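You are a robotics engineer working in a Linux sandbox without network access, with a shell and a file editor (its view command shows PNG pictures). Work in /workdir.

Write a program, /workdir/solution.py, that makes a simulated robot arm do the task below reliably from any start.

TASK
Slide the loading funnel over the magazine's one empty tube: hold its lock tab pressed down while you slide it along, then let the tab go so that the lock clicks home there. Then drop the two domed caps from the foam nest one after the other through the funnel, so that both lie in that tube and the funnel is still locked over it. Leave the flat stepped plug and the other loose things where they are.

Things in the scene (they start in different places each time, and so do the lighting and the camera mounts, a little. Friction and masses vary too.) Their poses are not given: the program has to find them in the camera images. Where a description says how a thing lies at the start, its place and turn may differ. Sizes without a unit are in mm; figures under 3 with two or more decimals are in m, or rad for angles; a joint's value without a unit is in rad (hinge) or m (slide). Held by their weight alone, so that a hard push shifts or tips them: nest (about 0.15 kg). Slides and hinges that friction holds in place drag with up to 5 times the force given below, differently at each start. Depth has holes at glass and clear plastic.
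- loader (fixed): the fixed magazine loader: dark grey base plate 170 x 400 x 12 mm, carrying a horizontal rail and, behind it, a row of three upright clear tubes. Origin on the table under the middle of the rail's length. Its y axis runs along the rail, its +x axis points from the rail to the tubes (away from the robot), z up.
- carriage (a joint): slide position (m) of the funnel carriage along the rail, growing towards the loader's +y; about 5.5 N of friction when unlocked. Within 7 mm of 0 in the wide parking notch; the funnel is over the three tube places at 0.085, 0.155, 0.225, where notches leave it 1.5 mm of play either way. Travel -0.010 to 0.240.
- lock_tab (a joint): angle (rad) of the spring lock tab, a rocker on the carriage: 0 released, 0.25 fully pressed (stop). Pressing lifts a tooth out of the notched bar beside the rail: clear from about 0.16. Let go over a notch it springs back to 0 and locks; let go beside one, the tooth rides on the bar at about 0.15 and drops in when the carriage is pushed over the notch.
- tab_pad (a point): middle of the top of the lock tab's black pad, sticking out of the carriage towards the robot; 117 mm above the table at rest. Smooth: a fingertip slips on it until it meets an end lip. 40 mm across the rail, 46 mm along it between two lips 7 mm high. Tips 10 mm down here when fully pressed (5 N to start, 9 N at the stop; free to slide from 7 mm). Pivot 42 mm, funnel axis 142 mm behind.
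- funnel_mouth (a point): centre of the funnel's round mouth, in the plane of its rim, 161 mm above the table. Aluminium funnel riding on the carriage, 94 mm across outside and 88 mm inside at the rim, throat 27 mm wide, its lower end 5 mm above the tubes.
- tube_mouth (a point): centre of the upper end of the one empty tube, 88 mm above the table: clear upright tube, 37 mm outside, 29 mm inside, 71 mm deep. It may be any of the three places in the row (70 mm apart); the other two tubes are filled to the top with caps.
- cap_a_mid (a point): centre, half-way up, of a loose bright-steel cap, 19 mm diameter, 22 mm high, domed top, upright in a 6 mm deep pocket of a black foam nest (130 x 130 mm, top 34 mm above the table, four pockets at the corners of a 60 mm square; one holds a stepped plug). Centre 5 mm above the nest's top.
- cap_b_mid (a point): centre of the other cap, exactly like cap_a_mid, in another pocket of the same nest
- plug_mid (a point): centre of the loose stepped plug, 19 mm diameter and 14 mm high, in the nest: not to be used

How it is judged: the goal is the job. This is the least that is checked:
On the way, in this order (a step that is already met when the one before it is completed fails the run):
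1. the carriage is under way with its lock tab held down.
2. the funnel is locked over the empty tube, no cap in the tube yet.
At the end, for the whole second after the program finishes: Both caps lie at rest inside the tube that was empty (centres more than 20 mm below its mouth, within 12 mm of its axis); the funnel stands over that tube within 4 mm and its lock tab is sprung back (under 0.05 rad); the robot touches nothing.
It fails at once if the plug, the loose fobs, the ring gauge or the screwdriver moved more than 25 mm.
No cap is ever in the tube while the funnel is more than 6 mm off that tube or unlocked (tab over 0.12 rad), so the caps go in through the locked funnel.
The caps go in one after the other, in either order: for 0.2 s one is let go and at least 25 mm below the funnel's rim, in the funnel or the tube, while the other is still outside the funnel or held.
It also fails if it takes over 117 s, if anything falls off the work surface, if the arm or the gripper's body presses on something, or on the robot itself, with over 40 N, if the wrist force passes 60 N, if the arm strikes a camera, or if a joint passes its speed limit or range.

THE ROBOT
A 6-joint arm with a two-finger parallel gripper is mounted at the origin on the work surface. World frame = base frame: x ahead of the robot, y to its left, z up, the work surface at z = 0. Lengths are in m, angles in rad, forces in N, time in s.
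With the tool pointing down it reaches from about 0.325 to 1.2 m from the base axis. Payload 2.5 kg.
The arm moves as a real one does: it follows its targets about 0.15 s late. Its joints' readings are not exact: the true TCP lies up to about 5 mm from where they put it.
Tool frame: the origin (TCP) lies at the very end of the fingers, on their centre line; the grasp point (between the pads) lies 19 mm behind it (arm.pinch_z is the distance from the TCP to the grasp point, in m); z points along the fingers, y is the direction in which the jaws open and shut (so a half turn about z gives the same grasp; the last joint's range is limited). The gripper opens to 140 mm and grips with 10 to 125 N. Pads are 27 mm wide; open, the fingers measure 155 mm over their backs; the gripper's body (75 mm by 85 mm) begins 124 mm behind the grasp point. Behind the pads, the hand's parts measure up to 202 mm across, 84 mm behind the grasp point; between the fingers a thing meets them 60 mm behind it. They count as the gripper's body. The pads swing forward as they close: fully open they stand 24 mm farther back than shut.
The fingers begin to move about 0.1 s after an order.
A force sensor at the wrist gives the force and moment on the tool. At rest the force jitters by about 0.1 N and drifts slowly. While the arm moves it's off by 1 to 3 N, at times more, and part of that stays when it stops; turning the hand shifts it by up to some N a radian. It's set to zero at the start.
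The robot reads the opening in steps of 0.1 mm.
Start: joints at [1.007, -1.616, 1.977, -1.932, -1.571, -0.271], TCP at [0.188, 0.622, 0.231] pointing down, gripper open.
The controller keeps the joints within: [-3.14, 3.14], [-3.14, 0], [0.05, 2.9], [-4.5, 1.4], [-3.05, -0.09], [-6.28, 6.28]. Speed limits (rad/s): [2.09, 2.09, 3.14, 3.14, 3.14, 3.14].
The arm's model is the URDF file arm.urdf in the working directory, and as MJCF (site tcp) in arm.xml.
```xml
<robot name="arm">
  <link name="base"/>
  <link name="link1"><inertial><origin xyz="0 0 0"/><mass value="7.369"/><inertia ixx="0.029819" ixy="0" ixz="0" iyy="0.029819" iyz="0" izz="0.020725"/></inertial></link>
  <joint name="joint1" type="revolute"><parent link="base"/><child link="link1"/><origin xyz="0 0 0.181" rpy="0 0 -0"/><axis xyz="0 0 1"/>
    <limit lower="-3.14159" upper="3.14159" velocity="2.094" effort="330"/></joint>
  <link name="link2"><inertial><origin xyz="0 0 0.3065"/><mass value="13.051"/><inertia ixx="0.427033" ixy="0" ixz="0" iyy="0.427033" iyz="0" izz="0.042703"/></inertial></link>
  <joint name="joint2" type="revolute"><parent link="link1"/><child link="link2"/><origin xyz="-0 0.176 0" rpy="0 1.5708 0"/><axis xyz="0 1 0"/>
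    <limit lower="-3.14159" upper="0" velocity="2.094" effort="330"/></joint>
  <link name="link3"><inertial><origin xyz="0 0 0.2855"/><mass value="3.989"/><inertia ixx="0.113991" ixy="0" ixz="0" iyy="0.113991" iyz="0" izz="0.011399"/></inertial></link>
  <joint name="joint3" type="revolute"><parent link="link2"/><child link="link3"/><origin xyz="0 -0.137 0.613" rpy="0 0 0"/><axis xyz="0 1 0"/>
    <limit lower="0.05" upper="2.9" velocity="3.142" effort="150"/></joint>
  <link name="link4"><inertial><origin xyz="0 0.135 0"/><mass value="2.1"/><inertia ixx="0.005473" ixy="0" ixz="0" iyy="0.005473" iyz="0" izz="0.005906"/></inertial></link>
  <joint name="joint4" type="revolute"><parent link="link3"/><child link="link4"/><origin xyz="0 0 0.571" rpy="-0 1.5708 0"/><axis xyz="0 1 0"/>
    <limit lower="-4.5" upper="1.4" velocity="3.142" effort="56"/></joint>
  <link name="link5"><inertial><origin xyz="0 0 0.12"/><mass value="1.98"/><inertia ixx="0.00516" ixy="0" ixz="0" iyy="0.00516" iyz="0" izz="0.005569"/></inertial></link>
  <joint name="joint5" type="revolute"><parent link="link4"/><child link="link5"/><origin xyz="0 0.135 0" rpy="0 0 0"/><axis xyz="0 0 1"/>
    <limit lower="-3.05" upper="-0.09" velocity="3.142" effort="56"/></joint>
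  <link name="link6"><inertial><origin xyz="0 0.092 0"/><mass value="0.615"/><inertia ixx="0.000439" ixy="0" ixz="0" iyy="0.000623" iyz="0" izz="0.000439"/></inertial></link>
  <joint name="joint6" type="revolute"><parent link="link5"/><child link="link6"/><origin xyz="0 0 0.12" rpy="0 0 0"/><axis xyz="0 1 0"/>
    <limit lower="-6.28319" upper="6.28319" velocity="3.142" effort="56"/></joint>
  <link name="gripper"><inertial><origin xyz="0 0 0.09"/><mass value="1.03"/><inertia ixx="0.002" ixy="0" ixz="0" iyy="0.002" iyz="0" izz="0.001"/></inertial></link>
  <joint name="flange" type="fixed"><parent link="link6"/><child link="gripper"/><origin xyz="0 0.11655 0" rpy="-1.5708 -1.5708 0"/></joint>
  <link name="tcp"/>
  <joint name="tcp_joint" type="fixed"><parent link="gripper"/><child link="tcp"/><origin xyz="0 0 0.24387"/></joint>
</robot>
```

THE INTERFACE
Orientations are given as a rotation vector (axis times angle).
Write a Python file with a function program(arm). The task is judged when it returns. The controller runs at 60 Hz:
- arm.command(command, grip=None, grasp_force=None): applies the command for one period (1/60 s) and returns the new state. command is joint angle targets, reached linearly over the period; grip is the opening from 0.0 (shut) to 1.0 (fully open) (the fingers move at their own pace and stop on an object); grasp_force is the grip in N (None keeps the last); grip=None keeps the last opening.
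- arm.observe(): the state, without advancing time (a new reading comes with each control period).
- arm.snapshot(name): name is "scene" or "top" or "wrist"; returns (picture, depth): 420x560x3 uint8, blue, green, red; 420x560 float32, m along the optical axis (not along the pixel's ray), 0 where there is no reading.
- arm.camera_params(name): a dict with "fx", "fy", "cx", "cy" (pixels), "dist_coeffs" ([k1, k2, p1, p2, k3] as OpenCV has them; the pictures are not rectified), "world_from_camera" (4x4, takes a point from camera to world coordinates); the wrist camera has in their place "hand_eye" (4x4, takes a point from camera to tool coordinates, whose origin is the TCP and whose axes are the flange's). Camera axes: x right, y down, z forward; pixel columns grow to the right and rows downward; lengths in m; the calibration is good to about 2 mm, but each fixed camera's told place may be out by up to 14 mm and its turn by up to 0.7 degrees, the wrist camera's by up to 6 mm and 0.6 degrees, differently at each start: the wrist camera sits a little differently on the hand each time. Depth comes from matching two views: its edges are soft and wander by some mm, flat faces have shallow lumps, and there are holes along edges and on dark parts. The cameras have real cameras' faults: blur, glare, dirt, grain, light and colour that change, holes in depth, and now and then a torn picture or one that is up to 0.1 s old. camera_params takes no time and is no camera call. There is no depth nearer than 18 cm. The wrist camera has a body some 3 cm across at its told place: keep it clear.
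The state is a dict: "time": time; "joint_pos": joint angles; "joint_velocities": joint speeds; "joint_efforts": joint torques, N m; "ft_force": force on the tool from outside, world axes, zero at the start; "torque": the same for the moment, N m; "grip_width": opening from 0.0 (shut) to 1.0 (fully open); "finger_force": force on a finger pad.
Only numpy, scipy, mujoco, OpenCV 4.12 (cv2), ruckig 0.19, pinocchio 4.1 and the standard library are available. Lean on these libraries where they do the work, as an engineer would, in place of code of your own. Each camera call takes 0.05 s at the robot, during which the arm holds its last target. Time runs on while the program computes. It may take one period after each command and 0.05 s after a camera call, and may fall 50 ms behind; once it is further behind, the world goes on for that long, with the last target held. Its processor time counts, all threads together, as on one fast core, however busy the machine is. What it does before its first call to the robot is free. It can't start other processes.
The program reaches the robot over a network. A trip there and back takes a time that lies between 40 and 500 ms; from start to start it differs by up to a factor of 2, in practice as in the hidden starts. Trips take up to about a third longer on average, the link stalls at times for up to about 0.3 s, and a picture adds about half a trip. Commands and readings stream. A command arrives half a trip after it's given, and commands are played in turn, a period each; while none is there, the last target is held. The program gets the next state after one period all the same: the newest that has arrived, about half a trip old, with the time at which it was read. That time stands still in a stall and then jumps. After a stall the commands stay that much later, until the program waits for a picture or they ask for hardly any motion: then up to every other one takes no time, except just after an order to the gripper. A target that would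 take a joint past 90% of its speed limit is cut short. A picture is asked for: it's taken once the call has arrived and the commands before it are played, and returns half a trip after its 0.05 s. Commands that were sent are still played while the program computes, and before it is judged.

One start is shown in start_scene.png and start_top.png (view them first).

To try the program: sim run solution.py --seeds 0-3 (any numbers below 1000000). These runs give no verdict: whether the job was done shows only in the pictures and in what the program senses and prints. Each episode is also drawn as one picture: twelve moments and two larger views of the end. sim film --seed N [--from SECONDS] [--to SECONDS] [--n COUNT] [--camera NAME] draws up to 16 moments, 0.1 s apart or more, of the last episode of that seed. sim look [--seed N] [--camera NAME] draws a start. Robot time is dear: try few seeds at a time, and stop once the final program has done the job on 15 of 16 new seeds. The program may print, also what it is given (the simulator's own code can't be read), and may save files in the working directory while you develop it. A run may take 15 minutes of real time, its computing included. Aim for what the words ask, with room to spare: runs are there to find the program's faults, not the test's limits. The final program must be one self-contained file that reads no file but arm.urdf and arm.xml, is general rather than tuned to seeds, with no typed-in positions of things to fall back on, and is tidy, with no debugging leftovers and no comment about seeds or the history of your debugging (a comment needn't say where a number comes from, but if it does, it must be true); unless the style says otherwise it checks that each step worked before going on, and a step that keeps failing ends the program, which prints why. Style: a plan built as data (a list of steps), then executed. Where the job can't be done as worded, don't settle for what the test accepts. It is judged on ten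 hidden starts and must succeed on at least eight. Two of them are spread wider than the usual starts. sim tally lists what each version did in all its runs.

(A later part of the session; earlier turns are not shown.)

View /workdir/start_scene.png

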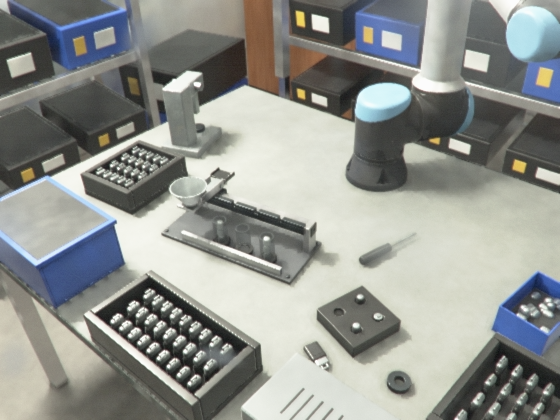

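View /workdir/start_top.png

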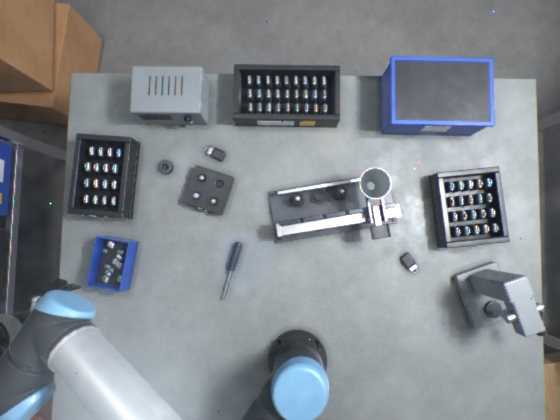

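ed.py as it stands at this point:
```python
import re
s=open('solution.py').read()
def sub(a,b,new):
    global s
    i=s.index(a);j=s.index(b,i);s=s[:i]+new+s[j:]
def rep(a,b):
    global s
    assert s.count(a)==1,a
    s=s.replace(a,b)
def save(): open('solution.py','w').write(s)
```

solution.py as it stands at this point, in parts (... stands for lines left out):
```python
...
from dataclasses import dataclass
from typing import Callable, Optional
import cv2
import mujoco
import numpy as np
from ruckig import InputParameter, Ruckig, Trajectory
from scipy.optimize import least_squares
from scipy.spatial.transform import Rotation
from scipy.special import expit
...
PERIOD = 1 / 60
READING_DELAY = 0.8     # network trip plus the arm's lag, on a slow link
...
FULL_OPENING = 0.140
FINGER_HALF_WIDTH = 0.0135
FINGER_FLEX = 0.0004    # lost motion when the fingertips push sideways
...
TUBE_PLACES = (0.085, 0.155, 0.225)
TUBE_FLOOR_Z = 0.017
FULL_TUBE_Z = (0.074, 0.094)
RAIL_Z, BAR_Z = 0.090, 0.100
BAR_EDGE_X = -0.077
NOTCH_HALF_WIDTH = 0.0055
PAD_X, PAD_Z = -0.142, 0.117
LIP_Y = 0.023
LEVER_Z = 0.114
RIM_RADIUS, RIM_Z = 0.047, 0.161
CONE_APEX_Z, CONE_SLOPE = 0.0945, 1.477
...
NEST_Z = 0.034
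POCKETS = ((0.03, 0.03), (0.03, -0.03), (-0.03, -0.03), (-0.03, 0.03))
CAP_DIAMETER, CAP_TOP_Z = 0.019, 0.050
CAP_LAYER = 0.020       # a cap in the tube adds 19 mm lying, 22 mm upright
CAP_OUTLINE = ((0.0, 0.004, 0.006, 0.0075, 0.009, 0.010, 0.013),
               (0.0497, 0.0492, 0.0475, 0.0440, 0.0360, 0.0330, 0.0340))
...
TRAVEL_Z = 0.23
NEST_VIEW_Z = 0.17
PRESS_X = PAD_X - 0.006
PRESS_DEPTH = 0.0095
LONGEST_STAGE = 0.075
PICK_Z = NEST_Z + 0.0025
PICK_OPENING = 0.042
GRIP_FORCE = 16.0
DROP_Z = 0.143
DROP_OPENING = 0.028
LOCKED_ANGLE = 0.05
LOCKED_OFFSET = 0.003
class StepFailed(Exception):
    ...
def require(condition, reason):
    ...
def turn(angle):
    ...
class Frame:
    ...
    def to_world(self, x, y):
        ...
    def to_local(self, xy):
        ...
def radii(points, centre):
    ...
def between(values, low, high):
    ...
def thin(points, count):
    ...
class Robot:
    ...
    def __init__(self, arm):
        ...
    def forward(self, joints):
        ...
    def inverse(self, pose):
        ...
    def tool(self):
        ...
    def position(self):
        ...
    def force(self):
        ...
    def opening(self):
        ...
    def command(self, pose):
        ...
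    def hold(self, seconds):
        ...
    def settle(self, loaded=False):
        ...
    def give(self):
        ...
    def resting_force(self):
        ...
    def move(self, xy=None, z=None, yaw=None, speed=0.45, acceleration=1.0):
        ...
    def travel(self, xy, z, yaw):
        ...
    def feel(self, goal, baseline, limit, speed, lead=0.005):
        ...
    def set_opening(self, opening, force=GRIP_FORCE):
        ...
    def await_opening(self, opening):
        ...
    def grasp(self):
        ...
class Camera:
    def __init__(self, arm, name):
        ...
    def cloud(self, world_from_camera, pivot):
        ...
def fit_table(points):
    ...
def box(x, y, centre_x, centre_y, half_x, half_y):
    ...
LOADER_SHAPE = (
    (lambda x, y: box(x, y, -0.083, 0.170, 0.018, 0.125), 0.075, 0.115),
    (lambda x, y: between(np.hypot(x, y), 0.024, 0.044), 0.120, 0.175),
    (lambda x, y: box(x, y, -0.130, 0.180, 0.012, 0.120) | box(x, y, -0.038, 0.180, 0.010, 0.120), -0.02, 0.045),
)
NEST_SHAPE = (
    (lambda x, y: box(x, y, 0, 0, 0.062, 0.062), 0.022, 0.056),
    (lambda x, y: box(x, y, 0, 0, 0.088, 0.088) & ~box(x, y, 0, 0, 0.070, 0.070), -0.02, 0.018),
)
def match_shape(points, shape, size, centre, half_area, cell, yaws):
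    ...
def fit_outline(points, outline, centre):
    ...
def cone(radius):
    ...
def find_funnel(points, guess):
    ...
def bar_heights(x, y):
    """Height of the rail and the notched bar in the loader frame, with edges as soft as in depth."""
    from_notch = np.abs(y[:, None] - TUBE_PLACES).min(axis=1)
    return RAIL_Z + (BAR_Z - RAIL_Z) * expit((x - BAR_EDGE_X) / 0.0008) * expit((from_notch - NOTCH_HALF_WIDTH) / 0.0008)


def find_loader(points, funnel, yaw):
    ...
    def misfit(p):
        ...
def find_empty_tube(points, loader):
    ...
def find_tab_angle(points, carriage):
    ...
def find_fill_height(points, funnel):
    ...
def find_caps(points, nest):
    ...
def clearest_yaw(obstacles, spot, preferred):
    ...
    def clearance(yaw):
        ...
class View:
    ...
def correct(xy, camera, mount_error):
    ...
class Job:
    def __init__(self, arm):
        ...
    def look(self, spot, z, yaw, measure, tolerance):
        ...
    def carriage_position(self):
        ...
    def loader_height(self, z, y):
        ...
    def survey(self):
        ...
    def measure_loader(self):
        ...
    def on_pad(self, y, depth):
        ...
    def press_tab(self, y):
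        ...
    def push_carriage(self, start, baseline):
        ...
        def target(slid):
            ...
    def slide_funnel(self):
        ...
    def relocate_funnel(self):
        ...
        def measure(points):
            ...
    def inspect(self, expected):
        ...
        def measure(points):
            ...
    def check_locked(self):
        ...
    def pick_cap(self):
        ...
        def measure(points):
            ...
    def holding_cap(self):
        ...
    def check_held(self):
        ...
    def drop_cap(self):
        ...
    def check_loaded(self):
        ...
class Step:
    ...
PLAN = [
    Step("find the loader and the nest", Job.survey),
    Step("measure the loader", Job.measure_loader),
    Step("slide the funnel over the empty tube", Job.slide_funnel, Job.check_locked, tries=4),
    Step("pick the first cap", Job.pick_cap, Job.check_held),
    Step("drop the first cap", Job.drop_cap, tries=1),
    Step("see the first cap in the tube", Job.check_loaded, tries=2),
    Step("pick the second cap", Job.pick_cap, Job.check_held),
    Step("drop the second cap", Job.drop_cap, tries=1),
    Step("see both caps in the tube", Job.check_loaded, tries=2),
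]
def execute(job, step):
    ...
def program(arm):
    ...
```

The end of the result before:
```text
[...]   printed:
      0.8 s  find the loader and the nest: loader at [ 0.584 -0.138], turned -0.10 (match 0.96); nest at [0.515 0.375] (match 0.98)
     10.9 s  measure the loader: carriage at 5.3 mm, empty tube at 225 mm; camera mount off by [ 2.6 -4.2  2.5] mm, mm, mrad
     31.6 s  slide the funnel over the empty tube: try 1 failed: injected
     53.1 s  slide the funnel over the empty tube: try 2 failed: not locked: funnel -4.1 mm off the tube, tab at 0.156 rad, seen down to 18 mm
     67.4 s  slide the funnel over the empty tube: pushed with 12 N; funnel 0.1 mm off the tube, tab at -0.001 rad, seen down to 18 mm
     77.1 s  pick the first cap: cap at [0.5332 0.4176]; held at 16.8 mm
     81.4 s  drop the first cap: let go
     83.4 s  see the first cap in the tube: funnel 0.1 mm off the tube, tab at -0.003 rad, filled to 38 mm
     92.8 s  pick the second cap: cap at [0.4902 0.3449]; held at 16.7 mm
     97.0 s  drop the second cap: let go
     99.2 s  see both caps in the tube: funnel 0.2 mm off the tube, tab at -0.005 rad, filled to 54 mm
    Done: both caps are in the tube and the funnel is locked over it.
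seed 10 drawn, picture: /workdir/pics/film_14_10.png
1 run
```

```bash
cd /workdir; sed -n 1,66p solution.py; sed -n '/^class Job/,$p' solution.py; awk 'length>120{print FNR": "length}' solution.py
```

```text
"""Slide the loading funnel over the empty tube, lock it, and drop two caps through it.

The top camera finds the loader and the nest roughly; everything that is touched is then measured
in the wrist camera's depth. PLAN, at the end, lists the steps. Units: m, rad, N, s. Heights are
above the table. The loader frame has its origin under the funnel's axis at carriage position 0.
"""
from dataclasses import dataclass
from typing import Callable, Optional

import cv2
import mujoco
import numpy as np
from ruckig import InputParameter, Ruckig, Trajectory
from scipy.optimize import least_squares
from scipy.spatial.transform import Rotation
from scipy.special import expit

cv2.setNumThreads(1)

PERIOD = 1 / 60
READING_DELAY = 0.8     # network trip plus the arm's lag, on a slow link

# Hand
FULL_OPENING = 0.140
FINGER_HALF_WIDTH = 0.0135
FINGER_FLEX = 0.0004    # lost motion when the fingertips push sideways

# Loader
TUBE_PLACES = (0.085, 0.155, 0.225)
TUBE_FLOOR_Z = 0.017
FULL_TUBE_Z = (0.074, 0.094)
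RAIL_Z, BAR_Z = 0.090, 0.100
BAR_EDGE_X = -0.077
NOTCH_HALF_WIDTH = 0.0055
PAD_X, PAD_Z = -0.142, 0.117
LIP_Y = 0.023
LEVER_Z = 0.114
RIM_RADIUS, RIM_Z = 0.047, 0.161
CONE_APEX_Z, CONE_SLOPE = 0.0945, 1.477

# Nest and caps
NEST_Z = 0.034
POCKETS = ((0.03, 0.03), (0.03, -0.03), (-0.03, -0.03), (-0.03, 0.03))
CAP_DIAMETER, CAP_TOP_Z = 0.019, 0.050
CAP_LAYER = 0.020       # a cap in the tube adds 19 mm lying, 22 mm upright
CAP_OUTLINE = ((0.0, 0.004, 0.006, 0.0075, 0.009, 0.010, 0.013),
               (0.0497, 0.0492, 0.0475, 0.0440, 0.0360, 0.0330, 0.0340))

# How the job is done
TRAVEL_Z = 0.23
NEST_VIEW_Z = 0.17
PRESS_X = PAD_X - 0.006
PRESS_DEPTH = 0.0095
LONGEST_STAGE = 0.075
PICK_Z = NEST_Z + 0.0025
PICK_OPENING = 0.042
GRIP_FORCE = 16.0
DROP_Z = 0.143
DROP_OPENING = 0.028
LOCKED_ANGLE = 0.05
LOCKED_OFFSET = 0.003


class StepFailed(Exception):
    """A step did not work; it may be tried again."""

class Job:
    def __init__(self, arm):
        self.robot = Robot(arm)
        self.top, self.wrist = Camera(arm, "top"), Camera(arm, "wrist")
        self.hand_eye = np.array(self.wrist.params["hand_eye"])
        self.mount_error = np.zeros(3)
        self.tip_error = None           # fingertip height by touch minus by sight
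        self.overview = None            # the top camera's points
        self.loader = self.nest = None
        self.tube = None                # carriage position of the empty tube
        self.funnel = None
        self.table = None               # table height in the arm's readings, against loader y
        self.push = 0                   # direction of the last slide along the rail
        self.push_error = {1: 0.0, -1: 0.0}
        self.loaded = 0

    def look(self, spot, z, yaw, measure, tolerance):
        """Hold the wrist camera over a spot and take pictures until two give the same measurement."""
        robot = self.robot
        robot.travel(spot - turn(yaw) @ (self.hand_eye[0, 3], -self.hand_eye[1, 3]), z, yaw)
        robot.settle()
        tool = robot.forward(robot.joints)
        eye = tool @ self.hand_eye
        camera = Frame(eye[:2, 3], yaw)
        earlier, reason = [], "the pictures disagree"
        for _ in range(5):
            try:
                points, table = self.wrist.cloud(eye, tool[:3, 3])
                points[:, :2] = correct(points[:, :2], camera, self.mount_error)
                view = View(points, measure(points), table, camera)
            except StepFailed as failure:
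                reason = str(failure)
                continue
            for other in earlier:
                if (np.abs(view.reading - other.reading) < tolerance).all():
                    return View(np.vstack([view.points, other.points]), (view.reading + other.reading) / 2,
                                (view.table + other.table) / 2, camera)
            earlier.append(view)
        raise StepFailed(reason)

    def carriage_position(self):
        return self.loader.to_local(self.funnel)[1]

    def loader_height(self, z, y):
        """The arm's reading for fingertips at height z, at y along the loader."""
        return z + np.polyval(self.table, y) + (self.tip_error or 0.0)

    def survey(self):
        eye = np.array(self.top.params["world_from_camera"])
        self.overview = self.top.cloud(eye, eye[:3, 3])[0]
        reach = dict(centre=(0.55, 0.0), half_area=(0.5, 0.9))
        self.loader, loader_score = match_shape(self.overview, LOADER_SHAPE, 0.34, cell=0.006,
                                                yaws=np.radians(np.arange(-75, 76, 3)), **reach)
        self.nest, nest_score = match_shape(self.overview, NEST_SHAPE, 0.125, cell=0.005,
                                            yaws=np.radians(np.arange(0, 90, 5)), **reach)
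        require(loader_score > 0.4, "the loader is not found")
        require(nest_score > 0.5, "the nest is not found")
        return (f"loader at {self.loader.origin.round(3)}, turned {self.loader.yaw:.2f} (match {loader_score:.2f}); "
                f"nest at {self.nest.origin.round(3)} (match {nest_score:.2f})")

    def measure_loader(self):
        """See the funnel from three poses, which also gives the camera's mount error; then read the loader."""
        rough, along = self.loader, 0.125
        self.mount_error = np.zeros(3)
        views = [self.look(rough.to_world(x, y), z, rough.yaw + yaw, lambda p: find_funnel(p, rough.origin), 0.001)
                 for x, y, z, yaw in ((0.0, 0.0, TRAVEL_Z, np.pi), (0.0, 0.0, TRAVEL_Z, 0.0), (-0.03, along, 0.25, 0.0))]
        fit = least_squares(lambda p: np.concatenate([correct(v.reading, v.camera, p[2:]) - p[:2] for v in views]),
                            (*rough.origin, 0.0, 0.0, 0.0))
        funnel, mount_error = fit.x[:2], fit.x[2:]
        require(np.abs(fit.fun).max() < 0.0015 and (np.abs(mount_error) < (0.015, 0.015, 0.03)).all(),
                "the views of the funnel disagree")
        for view in views:
            view.points[:, :2] = correct(view.points[:, :2], view.camera, mount_error)
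        loader = find_loader(np.vstack([views[1].points, views[2].points]), funnel, rough.yaw)
        self.tube = find_empty_tube(views[2].points, loader)
        self.loader, self.funnel, self.mount_error = loader, funnel, mount_error
        self.table = np.polyfit((0.0, along), (views[1].table, views[2].table), 1)
        return (f"carriage at {1000 * self.carriage_position():.1f} mm, empty tube at {1000 * self.tube:.0f} mm; "
                f"camera mount off by {(1000 * mount_error).round(1)} mm, mm, mrad")

    def on_pad(self, y, depth):
        """Fingertip place on the tab's pad, at y along the loader and a depth below the pad's rest."""
        return np.r_[self.loader.to_world(PRESS_X, y), self.loader_height(PAD_Z - depth, y)]

    def press_tab(self, y):
        """Come down on the pad by feel and press it; return the force reading from before the touch."""
        robot = self.robot
        robot.move(z=self.on_pad(y, -0.011)[2], speed=0.15)
        baseline = robot.resting_force()
        touch = robot.feel(self.on_pad(y, 0.016), baseline, limit=3.0, speed=0.008)
        require(touch is not None, "the lock tab is not felt")
        depth = self.on_pad(y, 0.0)[2] - touch[2]
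        if self.tip_error is None:
            self.tip_error = -depth
        else:
            require(depth > -0.002, "the fingertips landed on a lip")
        robot.move(z=self.on_pad(y, PRESS_DEPTH)[2], speed=0.02)
        robot.settle(loaded=True)
        pressing = (robot.force() - baseline)[2]
        require(4.0 < pressing < 25.0, f"the lock tab pushes back with {pressing:.1f} N")
        return baseline

    def push_carriage(self, start, baseline):
        """Push the pad's lip along, measuring between stages how far the arm gives and making up for it."""
        robot, sign = self.robot, self.push
        at_lip = start + sign * (LIP_Y - FINGER_HALF_WIDTH + FINGER_FLEX)
        distance = abs(self.tube - start) - sign * self.push_error[sign]

        def target(slid):
            give = robot.give()
            along = (give[:2] @ turn(self.loader.yaw))[1]
            return self.on_pad(at_lip + sign * slid + along, PRESS_DEPTH - give[2])

        goal = self.on_pad(at_lip + sign * min(0.003, distance), PRESS_DEPTH)
        robot.move(goal[:2], goal[2], speed=0.02)
        if distance > 0.025:
            blocked = robot.feel(target(0.018), baseline, limit=40.0, speed=0.012, lead=0.004)
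            require(blocked is None, "the carriage does not slide")
            stages = int(np.ceil((distance - 0.022) / LONGEST_STAGE))
            for slid in np.linspace(0.018, distance - 0.004, stages + 1)[1:]:
                goal = target(slid)
                robot.move(goal[:2], goal[2], speed=0.06, acceleration=0.15)
        goal = target(distance)
        robot.move(goal[:2], goal[2], speed=0.01)
        robot.settle(loaded=True)
        return np.linalg.norm((robot.force() - baseline)[:2])

    def slide_funnel(self):
        """Press the tab with the shut fingertips, push the carriage to the tube, and let the tab go."""
        robot = self.robot
        if self.funnel is None:
            self.relocate_funnel()
        start = self.carriage_position()
        self.push = 1 if self.tube > start else -1
        robot.set_opening(0.0, force=80.0)
        robot.travel(self.on_pad(start, 0.0)[:2], TRAVEL_Z, self.loader.yaw + np.pi / 2)
        robot.await_opening(0.0)
        self.funnel = None
        try:
            pushing = self.push_carriage(start, self.press_tab(start))
        finally:
            off_lip = robot.position()[:2] - turn(self.loader.yaw) @ (0.0, 0.0005 * self.push)
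            robot.move(off_lip, robot.position()[2] + 0.001, speed=0.02)
            robot.move(z=robot.pose[2] + 0.020, speed=0.04)
            robot.move(z=TRAVEL_Z)
        return f"pushed with {pushing:.0f} N"

    def relocate_funnel(self):
        """Find the funnel anywhere along the rail, after a slide that was broken off."""
        def measure(points):
            wall = self.loader.to_local(points[between(points[:, 2], 0.135, 0.165), :2])
            wall = wall[box(*wall.T, 0.0, 0.115, 0.03, 0.175)]
            require(len(wall) > 100, "the funnel is not seen")
            return find_funnel(points, self.loader.to_world(0.0, np.median(wall[:, 1])))

        self.funnel = self.look(self.loader.to_world(0.0, 0.115), 0.25, self.loader.yaw, measure, 0.001).reading

    def inspect(self, expected):
        """Look down the funnel; return its offset from the tube, the tab's angle and the fill height."""
        def measure(points):
            funnel = find_funnel(points, expected)
            return np.r_[funnel, find_tab_angle(points, Frame(funnel, self.loader.yaw)), find_fill_height(points, funnel)]

        self.robot.set_opening(FULL_OPENING)
        view = self.look(expected, TRAVEL_Z, self.loader.yaw, measure, (0.001, 0.001, 0.03, 0.006))
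        self.funnel = view.reading[:2]
        return self.carriage_position() - self.tube, *view.reading[2:]

    def check_locked(self):
        offset, angle, fill = self.inspect(self.loader.to_world(0.0, self.tube))
        self.push_error[self.push] += offset
        report = f"funnel {1000 * offset:.1f} mm off the tube, tab at {angle:.3f} rad, seen down to {1000 * fill:.0f} mm"
        require(abs(offset) < LOCKED_OFFSET and angle < LOCKED_ANGLE, "not locked: " + report)
        require(fill < TUBE_FLOOR_Z + CAP_LAYER / 2, "the tube is not empty: " + report)
        return report

    def pick_cap(self):
        robot, yaw, left = self.robot, self.loader.yaw, 2 - self.loaded

        def measure(points):
            caps = find_caps(points, self.nest)
            require(len(caps) == left, f"{len(caps)} caps are seen in the nest, not {left}")
            return caps

        robot.set_opening(PICK_OPENING)
        view = self.look(self.nest.origin - turn(yaw) @ (0.015, 0.0), NEST_VIEW_Z, yaw, measure, 0.0015)
        cap, level = view.reading[0], view.table + self.tip_error
        robot.await_opening(PICK_OPENING)
        rim = [(*Frame(self.funnel, angle).to_world(RIM_RADIUS, 0.0), RIM_Z) for angle in np.arange(0, 2 * np.pi, 0.3)]
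        robot.move(cap, yaw=clearest_yaw(np.vstack([self.overview, rim]), cap, yaw))
        robot.move(z=level + CAP_TOP_Z + 0.004, speed=0.25)
        baseline = robot.resting_force()
        blocked = robot.feel(np.r_[cap, level + PICK_Z], baseline, limit=8.0, speed=0.025, lead=0.008)
        if blocked is not None or (robot.resting_force() - baseline)[2] > 8.0:
            robot.move(z=NEST_VIEW_Z)
            raise StepFailed("the fingers met something on the way down to the cap")
        robot.grasp()
        if not self.holding_cap():
            robot.set_opening(PICK_OPENING)
            robot.await_opening(PICK_OPENING)
            raise StepFailed("the fingers did not close on a cap")
        robot.move(z=robot.pose[2] + 0.015, speed=0.06)
        return f"cap at {cap.round(4)}"

    def holding_cap(self):
        """The pads flex under a grip at their very tips, so the opening reads less than the cap's width."""
        return CAP_DIAMETER - 0.006 < self.robot.opening() < CAP_DIAMETER + 0.003

    def check_held(self):
        self.robot.move(z=TRAVEL_Z)
        require(self.holding_cap(), "the cap slipped out")
        return f"held at {1000 * self.robot.opening():.1f} mm"

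    def drop_cap(self):
        """Let the cap go upright, low in the funnel and on its axis, so that it falls straight through."""
        robot = self.robot
        robot.travel(self.funnel, TRAVEL_Z, self.loader.yaw)
        robot.move(z=self.loader_height(DROP_Z, self.tube), speed=0.2, acceleration=0.6)
        robot.settle()
        require(self.holding_cap(), "the cap was lost on the way")
        robot.set_opening(DROP_OPENING)
        robot.await_opening(DROP_OPENING)
        robot.hold(0.3)
        robot.move(z=TRAVEL_Z)
        self.loaded += 1
        return "let go"

    def check_loaded(self):
        offset, angle, fill = self.inspect(self.funnel)
        report = f"funnel {1000 * offset:.1f} mm off the tube, tab at {angle:.3f} rad, filled to {1000 * fill:.0f} mm"
        require(abs(offset) < LOCKED_OFFSET and angle < LOCKED_ANGLE, "no longer locked: " + report)
        require(abs(fill - TUBE_FLOOR_Z - self.loaded * CAP_LAYER) < CAP_LAYER / 2, "the cap is not in the tube: " + report)
        return report


# ---------------------------------------------------------------- the plan

@dataclass
class Step:
    name: str
    action: Callable
    check: Optional[Callable] = None
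    tries: int = 3


PLAN = [
    Step("find the loader and the nest", Job.survey),
    Step("measure the loader", Job.measure_loader),
    Step("slide the funnel over the empty tube", Job.slide_funnel, Job.check_locked, tries=4),
    Step("pick the first cap", Job.pick_cap, Job.check_held),
    Step("drop the first cap", Job.drop_cap, tries=1),
    Step("see the first cap in the tube", Job.check_loaded, tries=2),
    Step("pick the second cap", Job.pick_cap, Job.check_held),
    Step("drop the second cap", Job.drop_cap, tries=1),
    Step("see both caps in the tube", Job.check_loaded, tries=2),
]


def execute(job, step):
    for attempt in range(1, step.tries + 1):
        try:
            reports = [part(job) for part in (step.action, step.check) if part]
        except StepFailed as failure:
            print(f"{job.robot.arm.observe()['time']:5.1f} s  {step.name}: try {attempt} failed: {failure}")
        else:
            print(f"{job.robot.arm.observe()['time']:5.1f} s  {step.name}: {'; '.join(reports)}")
            return True
    return False


def program(arm):
    job = Job(arm)
    for step in PLAN:
        if not execute(job, step):
            print(f"Stopped: could not {step.name}.")
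            return
    print("Done: both caps are in the tube and the funnel is locked over it.")
364: 121
523: 121
619: 122
629: 121
689: 124
```

```bash
cd /workdir; cat > e5.py <<'E'
from ed import *
sub('# Loader\n','class StepFailed','''# Loader: sizes of its parts, in the loader frame
TUBE_PLACES = (0.085, 0.155, 0.225)
TUBE_FLOOR_Z = 0.017
FULL_TUBE_Z = (0.074, 0.094)            # heights at which a full tube's top cap is seen
RAIL_Z, BAR_Z = 0.090, 0.100
BAR_EDGE_X = -0.077                     # where the rail meets the notched bar
NOTCH_HALF_WIDTH = 0.0055
PAD_X, PAD_Z = -0.142, 0.117
LIP_Y = 0.023                           # from the pad's middle to each lip
LEVER_Z = 0.114                         # top of the lock tab's lever at rest
RIM_RADIUS, RIM_Z = 0.047, 0.161
CONE_APEX_Z, CONE_SLOPE = 0.0945, 1.477  # the funnel's inner wall

# Nest and caps
NEST_Z = 0.034
POCKETS = ((0.03, 0.03), (0.03, -0.03), (-0.03, -0.03), (-0.03, 0.03))
CAP_DIAMETER, CAP_TOP_Z = 0.019, 0.050
CAP_LAYER = 0.020                       # a cap in the tube adds 19 mm lying, 22 mm upright
CAP_OUTLINE = ((0.0, 0.004, 0.006, 0.0075, 0.009, 0.010, 0.013),              # radius, and the height
               (0.0497, 0.0492, 0.0475, 0.0440, 0.0360, 0.0330, 0.0340))      # that depth shows there

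# How the job is done
TRAVEL_Z = 0.23
RAIL_VIEW_Z = 0.25
NEST_VIEW_Z = 0.17
PRESS_X = PAD_X - 0.006                 # puts the fingertips' inner edge near the pad's middle
PRESS_DEPTH = 0.0095                    # past where the tooth is clear, short of the tab's stop
LONGEST_STAGE = 0.075                   # of the slide, between two measurements of the arm's give
PICK_Z = NEST_Z + 0.0025
PICK_OPENING = 0.042
GRIP_FORCE = 16.0
DROP_Z = 0.143
DROP_OPENING = 0.028
LOCKED_ANGLE = 0.05
LOCKED_OFFSET = 0.003


''')
rep('''        views = [self.look(rough.to_world(x, y), z, rough.yaw + yaw, lambda p: find_funnel(p, rough.origin), 0.001)
                 for x, y, z, yaw in ((0.0, 0.0, TRAVEL_Z, np.pi), (0.0, 0.0, TRAVEL_Z, 0.0), (-0.03, along, 0.25, 0.0))]
''','''        poses = ((0.0, 0.0, TRAVEL_Z, np.pi), (0.0, 0.0, TRAVEL_Z, 0.0), (-0.03, along, RAIL_VIEW_Z, 0.0))
        views = [self.look(rough.to_world(x, y), z, rough.yaw + yaw, lambda p: find_funnel(p, rough.origin), 0.001)
                 for x, y, z, yaw in poses]
''')
rep('0.115), 0.25, self.loader.yaw','0.115), RAIL_VIEW_Z, self.loader.yaw')
rep('''            return np.r_[funnel, find_tab_angle(points, Frame(funnel, self.loader.yaw)), find_fill_height(points, funnel)]
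''','''            angle = find_tab_angle(points, Frame(funnel, self.loader.yaw))
            return np.r_[funnel, angle, find_fill_height(points, funnel)]
''')
rep('rad, seen down to {1000','rad, floor at {1000')
rep('''        require(abs(fill - TUBE_FLOOR_Z - self.loaded * CAP_LAYER) < CAP_LAYER / 2, "the cap is not in the tube: " + report)
''','''        require(round((fill - TUBE_FLOOR_Z) / CAP_LAYER) == self.loaded, "the cap is not in the tube: " + report)
''')
rep('''    return RAIL_Z + (BAR_Z - RAIL_Z) * expit((x - BAR_EDGE_X) / 0.0008) * expit((from_notch - NOTCH_HALF_WIDTH) / 0.0008)
''','''    on_bar = expit((x - BAR_EDGE_X) / 0.0008) * expit((from_notch - NOTCH_HALF_WIDTH) / 0.0008)
    return RAIL_Z + (BAR_Z - RAIL_Z) * on_bar
''')
rep("        self.push_error = {1: 0.0, -1: 0.0}\n","        self.push_error = {1: 0.0, -1: 0.0}  # misses seen so far, by direction\n")
rep("        self.funnel = None\n        self.table","        self.funnel = None              # its axis, or None while that is not known\n        self.table")
save()
E
python e5.py; wc -l solution.py; grep -c "def " solution.py; grep "def " solution.py | sort | uniq -d; sim run solution.py --seeds 100-107
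```

```text
738 solution.py
67
        def measure(points):
    def __init__(self, arm):
seed 100: ran (67.58 s, 0.67 s of it while the program computed)
  peaks (forces smoothed over 0.04 s; joint_speed as a share of its limit): {'wrist_N': 10.34, 'joint_speed': 0.64}
  printed:
      0.8 s  find the loader and the nest: loader at [ 0.638 -0.174], turned -0.16 (match 0.95); nest at [0.51  0.285] (match 0.99)
     10.7 s  measure the loader: carriage at 0.9 mm, empty tube at 225 mm; camera mount off by [ 2.6  0.3 12.4] mm, mm, mrad
     35.0 s  slide the funnel over the empty tube: pushed with 6 N; funnel -0.3 mm off the tube, tab at -0.001 rad, floor at 18 mm
     44.5 s  pick the first cap: cap at [0.483  0.2623]; held at 16.7 mm
     48.6 s  drop the first cap: let go
     50.6 s  see the first cap in the tube: funnel -0.1 mm off the tube, tab at 0.001 rad, filled to 36 mm
     59.9 s  pick the second cap: cap at [0.4755 0.3214]; held at 16.7 mm
     64.2 s  drop the second cap: let go
     66.2 s  see both caps in the tube: funnel -0.3 mm off the tube, tab at 0.000 rad, filled to 54 mm
    Done: both caps are in the tube and the funnel is locked over it.
seed 101: ran (70.36 s, 0.72 s of it while the program computed)
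  peaks (forces smoothed over 0.04 s; joint_speed as a share of its limit): {'wrist_N': 15.45, 'joint_speed': 0.64}
  printed:
      0.9 s  find the loader and the nest: loader at [ 0.542 -0.288], turned 0.05 (match 0.97); nest at [0.55 0.23] (match 0.97)
     11.7 s  measure the loader: carriage at 3.6 mm, empty tube at 225 mm; camera mount off by [2.1 0.6 0.8] mm, mm, mrad
     36.7 s  slide the funnel over the empty tube: pushed with 12 N; funnel -0.5 mm off the tube, tab at -0.001 rad, floor at 18 mm
     46.3 s  pick the first cap: cap at [0.5254 0.1952]; held at 16.8 mm
     50.5 s  drop the first cap: let go
     52.8 s  see the first cap in the tube: funnel -0.6 mm off the tube, tab at -0.002 rad, filled to 38 mm
     62.5 s  pick the second cap: cap at [0.5251 0.2544]; held at 16.8 mm
     66.8 s  drop the second cap: let go
     68.9 s  see both caps in the tube: funnel -0.6 mm off the tube, tab at -0.000 rad, filled to 60 mm
    Done: both caps are in the tube and the funnel is locked over it.
seed 102: ran (65.2 s, 0.55 s of it while the program computed)
  peaks (forces smoothed over 0.04 s; joint_speed as a share of its limit): {'wrist_N': 14.2, 'joint_speed': 0.61}
  printed:
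      0.6 s  find the loader and the nest: loader at [ 0.668 -0.27 ], turned -0.05 (match 0.93); nest at [0.47  0.395] (match 0.98)
     10.9 s  measure the loader: carriage at 4.4 mm, empty tube at 85 mm; camera mount off by [-3.7 -0.4  2.6] mm, mm, mrad
     29.4 s  slide the funnel over the empty tube: pushed with 11 N; funnel 0.1 mm off the tube, tab at 0.005 rad, floor at 18 mm
     39.7 s  pick the first cap: cap at [0.4812 0.4292]; held at 16.8 mm
     44.7 s  drop the first cap: let go
     46.8 s  see the first cap in the tube: funnel 0.0 mm off the tube, tab at 0.005 rad, filled to 35 mm
     56.8 s  pick the second cap: cap at [0.4295 0.3991]; held at 16.8 mm
     61.8 s  drop the second cap: let go
     63.8 s  see both caps in the tube: funnel 0.1 mm off the tube, tab at 0.001 rad, filled to 56 mm
    Done: both caps are in the tube and the funnel is locked over it.
seed 103: ran (71.48 s, 0.62 s of it while the program computed)
  peaks (forces smoothed over 0.04 s; joint_speed as a share of its limit): {'wrist_N': 15.52, 'joint_speed': 0.65}
  printed:
      0.8 s  find the loader and the nest: loader at [ 0.56  -0.216], turned 0.16 (match 0.95); nest at [0.56 0.22] (match 0.99)
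     11.6 s  measure the loader: carriage at -2.3 mm, empty tube at 225 mm; camera mount off by [1.9 3.2 7.9] mm, mm, mrad
     37.0 s  slide the funnel over the empty tube: pushed with 12 N; funnel 0.1 mm off the tube, tab at 0.003 rad, floor at 18 mm
     46.9 s  pick the first cap: cap at [0.5872 0.249 ]; held at 16.8 mm
     51.3 s  drop the first cap: let go
     53.5 s  see the first cap in the tube: funnel -0.0 mm off the tube, tab at 0.002 rad, filled to 38 mm
     63.2 s  pick the second cap: cap at [0.5312 0.2291]; held at 16.8 mm
     67.6 s  drop the second cap: let go
     70.0 s  see both caps in the tube: funnel -0.1 mm off the tube, tab at 0.001 rad, filled to 57 mm
    Done: both caps are in the tube and the funnel is locked over it.
seed 104: ran (68.75 s, 0.63 s of it while the program computed)
  peaks (forces smoothed over 0.04 s; joint_speed as a share of its limit): {'wrist_N': 15.17, 'joint_speed': 0.67}
  printed:
      0.8 s  find the loader and the nest: loader at [ 0.572 -0.108], turned -0.16 (match 0.95); nest at [0.47  0.405] (match 0.97)
     10.8 s  measure the loader: carriage at -3.8 mm, empty tube at 225 mm; camera mount off by [ 1.8 -1.1  5.8] mm, mm, mrad
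     35.3 s  slide the funnel over the empty tube: pushed with 12 N; funnel -1.0 mm off the tube, tab at 0.004 rad, floor at 18 mm
     45.0 s  pick the first cap: cap at [0.4915 0.4358]; held at 16.8 mm
     49.4 s  drop the first cap: let go
     51.4 s  see the first cap in the tube: funnel -1.0 mm off the tube, tab at 0.003 rad, filled to 38 mm
     61.1 s  pick the second cap: cap at [0.4694 0.3542]; held at 16.8 mm
     65.3 s  drop the second cap: let go
     67.3 s  see both caps in the tube: funnel -1.0 mm off the tube, tab at 0.003 rad, filled to 56 mm
    Done: both caps are in the tube and the funnel is locked over it.
seed 105: ran (69.58 s, 0.54 s of it while the program computed)
  peaks (forces smoothed over 0.04 s; joint_speed as a share of its limit): {'wrist_N': 15.17, 'joint_speed': 0.66}
  printed:
      0.8 s  find the loader and the nest: loader at [ 0.668 -0.036], turned 0.00 (match 0.92); nest at [0.5   0.425] (match 0.97)
     12.1 s  measure the loader: carriage at -0.5 mm, empty tube at 85 mm; camera mount off by [-2.2  4.9 -2.3] mm, mm, mrad
     32.4 s  slide the funnel over the empty tube: pushed with 12 N; funnel -0.9 mm off the tube, tab at -0.001 rad, floor at 18 mm
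     42.9 s  pick the first cap: cap at [0.4626 0.4503]; held at 16.8 mm
     47.7 s  drop the first cap: let go
     50.2 s  see the first cap in the tube: funnel -0.8 mm off the tube, tab at -0.001 rad, filled to 38 mm
     61.0 s  pick the second cap: cap at [0.4574 0.389 ]; held at 16.8 mm
     65.6 s  drop the second cap: let go
     68.1 s  see both caps in the tube: funnel -0.9 mm off the tube, tab at -0.002 rad, filled to 57 mm
    Done: both caps are in the tube and the funnel is locked over it.
seed 106: ran (74.48 s, 0.57 s of it while the program computed)
  peaks (forces smoothed over 0.04 s; joint_speed as a share of its limit): {'wrist_N': 15.41, 'joint_speed': 0.65}
  printed:
      0.8 s  find the loader and the nest: loader at [ 0.578 -0.186], turned 0.00 (match 0.98); nest at [0.46 0.33] (match 0.96)
     12.8 s  measure the loader: carriage at -3.1 mm, empty tube at 155 mm; camera mount off by [-1.4  0.6  9.5] mm, mm, mrad
     36.3 s  slide the funnel over the empty tube: pushed with 12 N; funnel -0.2 mm off the tube, tab at 0.001 rad, floor at 18 mm
     47.3 s  pick the first cap: cap at [0.4364 0.3044]; held at 16.8 mm
     51.9 s  drop the first cap: let go
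     54.5 s  see the first cap in the tube: funnel -0.4 mm off the tube, tab at 0.003 rad, filled to 38 mm
     65.7 s  pick the second cap: cap at [0.4312 0.364 ]; held at 16.8 mm
     70.4 s  drop the second cap: let go
     73.0 s  see both caps in the tube: funnel -0.5 mm off the tube, tab at 0.001 rad, filled to 57 mm
    Done: both caps are in the tube and the funnel is locked over it.
seed 107: ran (68.24 s, 0.61 s of it while the program computed)
  peaks (forces smoothed over 0.04 s; joint_speed as a share of its limit): {'wrist_N': 15.36, 'joint_speed': 0.64}
  printed:
      0.8 s  find the loader and the nest: loader at [ 0.62  -0.264], turned 0.10 (match 0.94); nest at [0.435 0.27 ] (match 0.96)
     10.9 s  measure the loader: carriage at 5.5 mm, empty tube at 225 mm; camera mount off by [-1.4  0.8 -3. ] mm, mm, mrad
     34.9 s  slide the funnel over the empty tube: pushed with 12 N; funnel -0.0 mm off the tube, tab at -0.004 rad, floor at 18 mm
     44.6 s  pick the first cap: cap at [0.447  0.3089]; held at 16.8 mm
     49.0 s  drop the first cap: let go
     51.0 s  see the first cap in the tube: funnel -0.2 mm off the tube, tab at -0.002 rad, filled to 35 mm
     60.5 s  pick the second cap: cap at [0.3966 0.2773]; held at 16.8 mm
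     64.8 s  drop the second cap: let go
     66.8 s  see both caps in the tube: funnel 0.0 mm off the tube, tab at -0.004 rad, filled to 57 mm
    Done: both caps are in the tube and the funnel is locked over it.
seed 100 drawn, picture: /workdir/pics/film_22_100.png
seed 101 drawn, picture: /workdir/pics/film_22_101.png
seed 102 drawn, picture: /workdir/pics/film_22_102.png
seed 103 drawn, picture: /workdir/pics/film_22_103.png
seed 104 drawn, picture: /workdir/pics/film_22_104.png
seed 105 drawn, picture: /workdir/pics/film_22_105.png
seed 106 drawn, picture: /workdir/pics/film_22_106.png
seed 107 drawn, picture: /workdir/pics/film_22_107.png
8 run
```

```bash
cd /workdir; sim run solution.py --seeds 108-115 | grep -v -e "pick the.*held" -e "let go" -e "find the loader and the nest: loader"; sim tally; python -c "
import cv2,glob,numpy as np
I=[cv2.resize(cv2.imread(sorted(glob.glob(f'pics/film_*_{s}.png'))[-1])[675:],(660,248),interpolation=cv2.INTER_AREA) for s in range(100,116)]
I+=[0*I[0]]*2
cv2.imwrite('m.png',np.vstack([np.hstack(I[k:k+3]) for k in range(0,18,3)]))"
```

View /workdir/m.png

```text
seed 108: ran (68.63 s, 0.84 s of it while the program computed)
  peaks (forces smoothed over 0.04 s; joint_speed as a share of its limit): {'wrist_N': 15.11, 'joint_speed': 0.65}
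  printed:
     12.3 s  measure the loader: carriage at 5.6 mm, empty tube at 85 mm; camera mount off by [ 2.9 -0.1 10.1] mm, mm, mrad
     31.8 s  slide the funnel over the empty tube: pushed with 12 N; funnel 0.1 mm off the tube, tab at -0.004 rad, floor at 18 mm
     49.6 s  see the first cap in the tube: funnel 0.0 mm off the tube, tab at -0.003 rad, filled to 38 mm
     67.2 s  see both caps in the tube: funnel 0.0 mm off the tube, tab at -0.005 rad, filled to 58 mm
    Done: both caps are in the tube and the funnel is locked over it.
seed 109: ran (73.88 s, 0.88 s of it while the program computed)
  peaks (forces smoothed over 0.04 s; joint_speed as a share of its limit): {'wrist_N': 14.17, 'joint_speed': 0.65}
  printed:
     12.8 s  measure the loader: carriage at 2.8 mm, empty tube at 155 mm; camera mount off by [-2.7  6.6  9.2] mm, mm, mrad
     35.5 s  slide the funnel over the empty tube: pushed with 11 N; funnel 0.2 mm off the tube, tab at -0.002 rad, floor at 18 mm
     53.7 s  see the first cap in the tube: funnel 0.2 mm off the tube, tab at -0.001 rad, filled to 38 mm
     72.4 s  see both caps in the tube: funnel 0.2 mm off the tube, tab at -0.002 rad, filled to 56 mm
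    Done: both caps are in the tube and the funnel is locked over it.
seed 110: ran (67.02 s, 0.7 s of it while the program computed)
  peaks (forces smoothed over 0.04 s; joint_speed as a share of its limit): {'wrist_N': 15.33, 'joint_speed': 0.65}
  printed:
     11.6 s  measure the loader: carriage at -0.1 mm, empty tube at 85 mm; camera mount off by [2.3 0.1 6.6] mm, mm, mrad
     31.7 s  slide the funnel over the empty tube: pushed with 12 N; funnel -0.1 mm off the tube, tab at 0.001 rad, floor at 19 mm
     48.6 s  see the first cap in the tube: funnel -0.2 mm off the tube, tab at -0.001 rad, filled to 38 mm
     65.6 s  see both caps in the tube: funnel -0.2 mm off the tube, tab at -0.001 rad, filled to 57 mm
    Done: both caps are in the tube and the funnel is locked over it.
seed 111: ran (67.66 s, 0.76 s of it while the program computed)
  peaks (forces smoothed over 0.04 s; joint_speed as a share of its limit): {'wrist_N': 15.43, 'joint_speed': 0.64}
  printed:
     10.9 s  measure the loader: carriage at -1.7 mm, empty tube at 225 mm; camera mount off by [ 0.4  0.8 -1.2] mm, mm, mrad
     35.4 s  slide the funnel over the empty tube: pushed with 12 N; funnel -0.3 mm off the tube, tab at 0.003 rad, floor at 18 mm
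     51.0 s  see the first cap in the tube: funnel -0.3 mm off the tube, tab at 0.002 rad, filled to 39 mm
     66.3 s  see both caps in the tube: funnel -0.3 mm off the tube, tab at 0.002 rad, filled to 58 mm
    Done: both caps are in the tube and the funnel is locked over it.
seed 112: ran (70.33 s, 0.69 s of it while the program computed)
  peaks (forces smoothed over 0.04 s; joint_speed as a share of its limit): {'wrist_N': 15.36, 'joint_speed': 0.66}
  printed:
     11.2 s  measure the loader: carriage at -4.2 mm, empty tube at 225 mm; camera mount off by [-1.9  3.1  0.5] mm, mm, mrad
     36.0 s  slide the funnel over the empty tube: pushed with 12 N; funnel -0.6 mm off the tube, tab at -0.000 rad, floor at 18 mm
     52.6 s  see the first cap in the tube: funnel -0.6 mm off the tube, tab at -0.002 rad, filled to 38 mm
     68.9 s  see both caps in the tube: funnel -0.5 mm off the tube, tab at -0.002 rad, filled to 59 mm
    Done: both caps are in the tube and the funnel is locked over it.
seed 113: ran (69.39 s, 0.51 s of it while the program computed)
  peaks (forces smoothed over 0.04 s; joint_speed as a share of its limit): {'wrist_N': 14.31, 'joint_speed': 0.66}
  printed:
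     11.5 s  measure the loader: carriage at -2.8 mm, empty tube at 155 mm; camera mount off by [-6.2  1.6  6.9] mm, mm, mrad
     34.2 s  slide the funnel over the empty tube: pushed with 11 N; funnel -0.0 mm off the tube, tab at 0.002 rad, floor at 18 mm
     51.0 s  see the first cap in the tube: funnel -0.1 mm off the tube, tab at 0.000 rad, filled to 38 mm
     67.9 s  see both caps in the tube: funnel -0.1 mm off the tube, tab at 0.002 rad, filled to 60 mm
    Done: both caps are in the tube and the funnel is locked over it.
seed 114: ran (65.2 s, 0.68 s of it while the program computed)
  peaks (forces smoothed over 0.04 s; joint_speed as a share of its limit): {'wrist_N': 15.48, 'joint_speed': 0.64}
  printed:
     11.2 s  measure the loader: carriage at -1.6 mm, empty tube at 85 mm; camera mount off by [ 0.5 -0.2  2.3] mm, mm, mrad
     30.5 s  slide the funnel over the empty tube: pushed with 12 N; funnel 0.3 mm off the tube, tab at 0.005 rad, floor at 18 mm
     47.2 s  see the first cap in the tube: funnel 0.2 mm off the tube, tab at 0.004 rad, filled to 35 mm
     63.8 s  see both caps in the tube: funnel 0.1 mm off the tube, tab at 0.005 rad, filled to 56 mm
    Done: both caps are in the tube and the funnel is locked over it.
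seed 115: ran (67.96 s, 0.96 s of it while the program computed)
  peaks (forces smoothed over 0.04 s; joint_speed as a share of its limit): {'wrist_N': 15.59, 'joint_speed': 0.65}
  printed:
     12.2 s  measure the loader: carriage at -0.4 mm, empty tube at 85 mm; camera mount off by [-4.3 -0.3  6.9] mm, mm, mrad
     31.6 s  slide the funnel over the empty tube: pushed with 13 N; funnel 0.6 mm off the tube, tab at -0.001 rad, floor at 18 mm
     48.9 s  see the first cap in the tube: funnel 0.6 mm off the tube, tab at 0.001 rad, filled to 38 mm
     66.5 s  see both caps in the tube: funnel 0.6 mm off the tube, tab at -0.002 rad, filled to 59 mm
    Done: both caps are in the tube and the funnel is locked over it.
seed 108 drawn, picture: /workdir/pics/film_30_108.png
seed 109 drawn, picture: /workdir/pics/film_30_109.png
seed 110 drawn, picture: /workdir/pics/film_30_110.png
seed 111 drawn, picture: /workdir/pics/film_30_111.png
seed 112 drawn, picture: /workdir/pics/film_30_112.png
seed 113 drawn, picture: /workdir/pics/film_30_113.png
seed 114 drawn, picture: /workdir/pics/film_30_114.png
seed 115 drawn, picture: /workdir/pics/film_30_115.png
8 run
version 1, cap0.py: 1 runs, on seeds 1; peak wrist force 0 N, highest fall 0 mm
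version 2, cap1.py: 1 runs, on seeds 1; peak wrist force 2 N, highest fall 0 mm
version 3, dev.py: 1 runs, on seeds 1; peak wrist force 55 N, highest fall 0 mm
version 4, dev.py: 1 runs, on seeds 1; peak wrist force 27 N, highest fall 0 mm
version 5, dev.py: 2 runs, on seeds 1-2; peak wrist force 15 N, highest fall 96 mm
version 6, dev.py: 6 runs, on seeds 3-8; peak wrist force 16 N, highest fall 95 mm
version 7, devA.py: 1 runs, on seeds 9; peak wrist force 15 N, highest fall 73 mm
version 8, devB.py: 1 runs, on seeds 10; peak wrist force 16 N, highest fall 73 mm
version 9, solution.py as it stands: 16 runs, on seeds 100-115; peak wrist force 16 N, highest fall 96 mm
```

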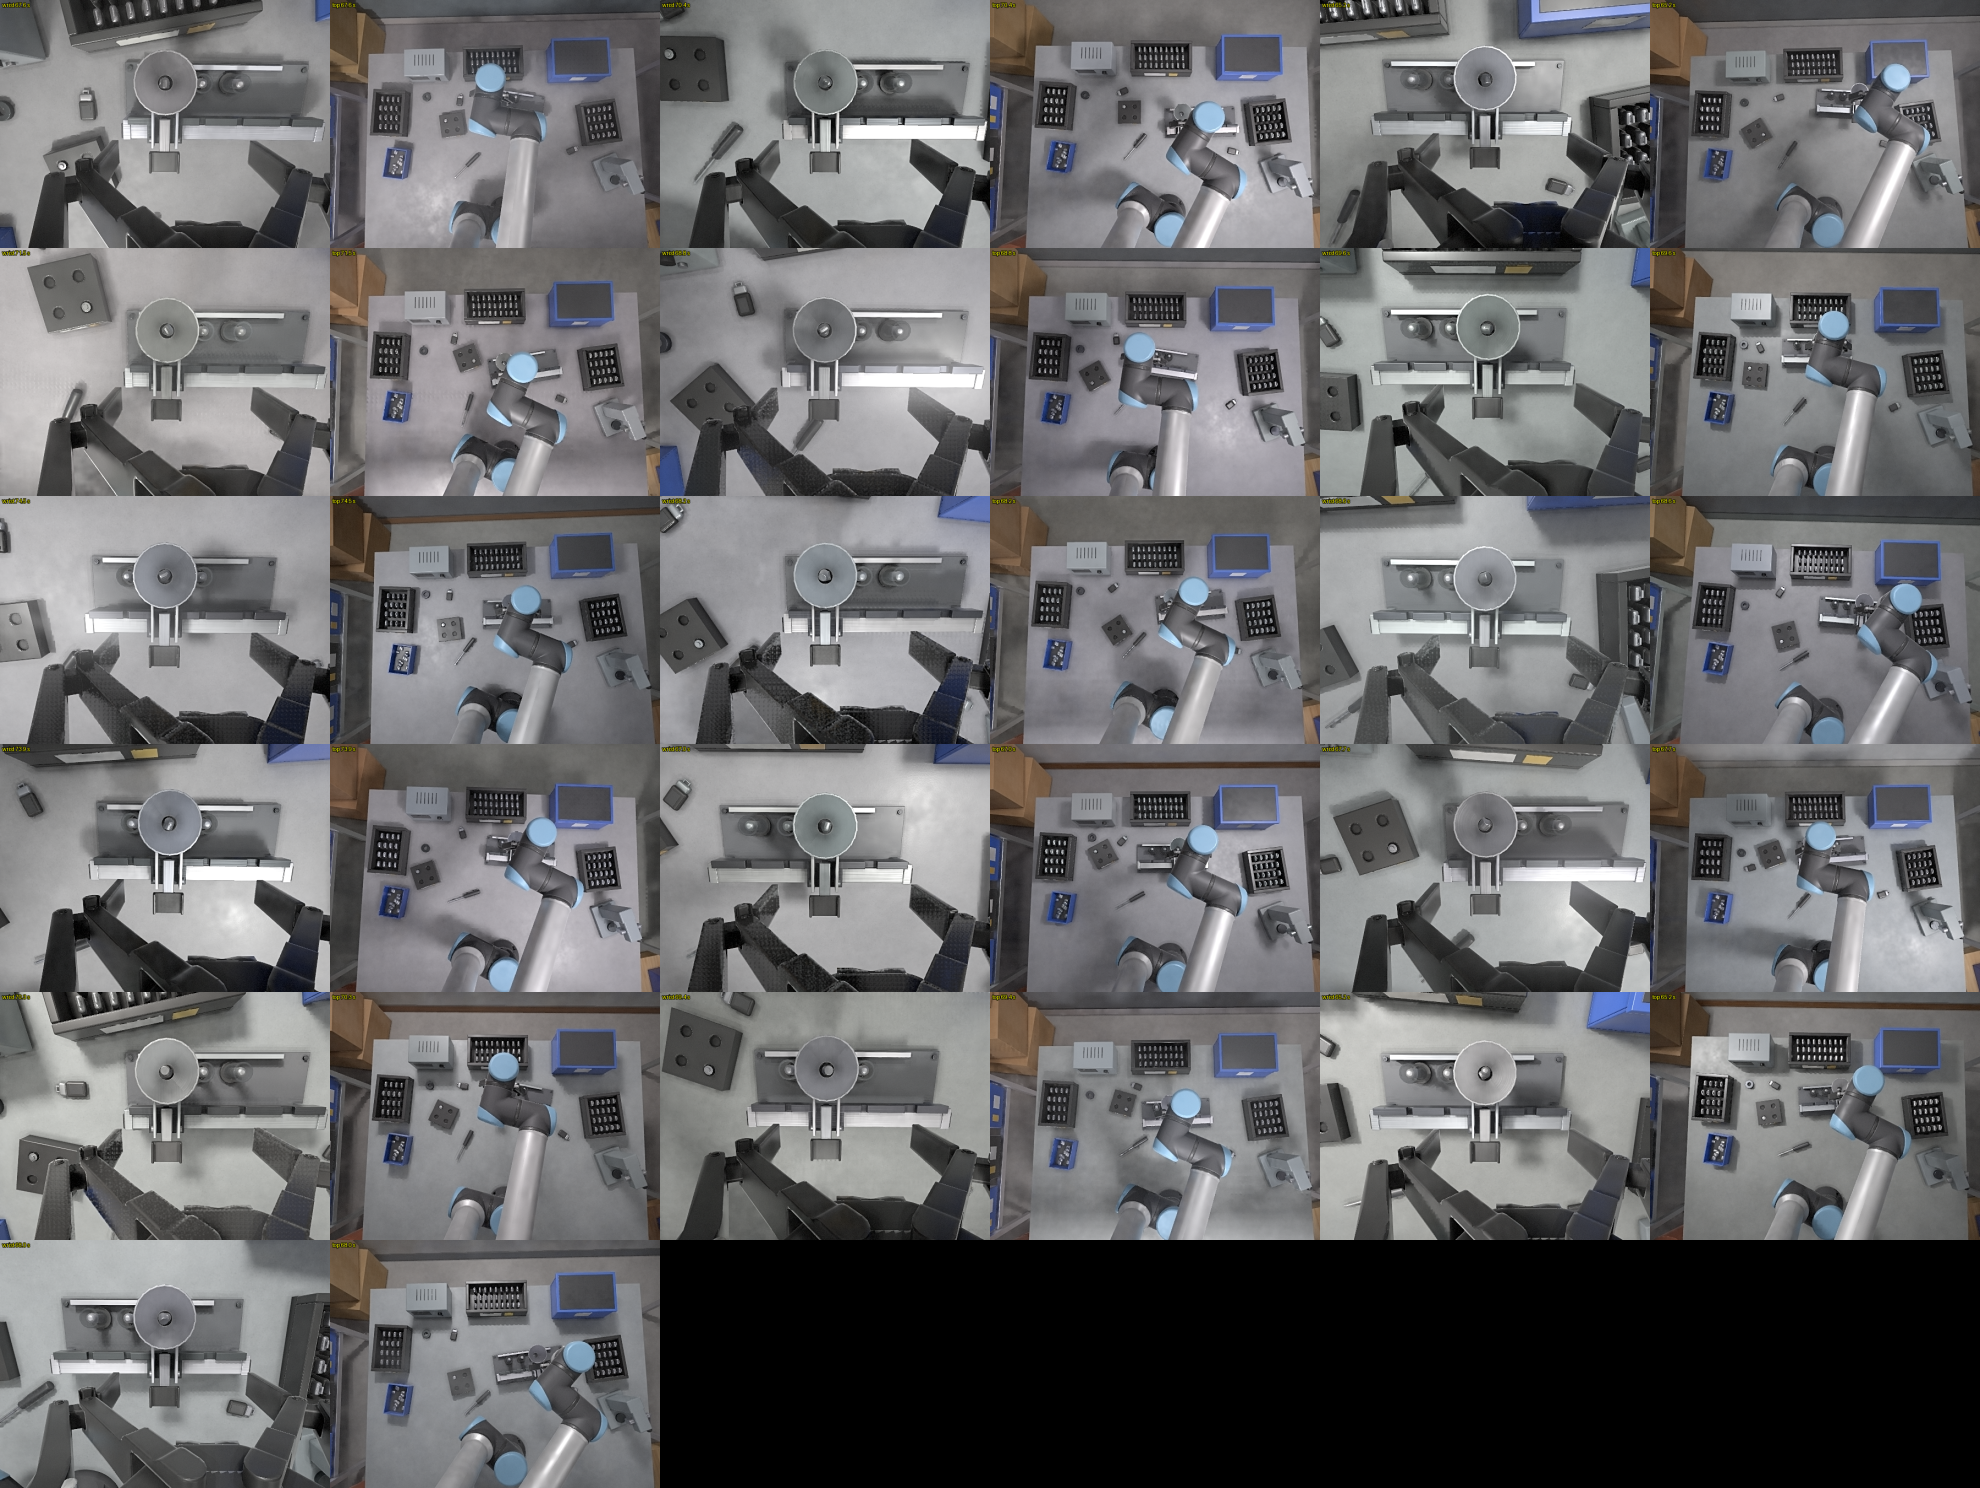

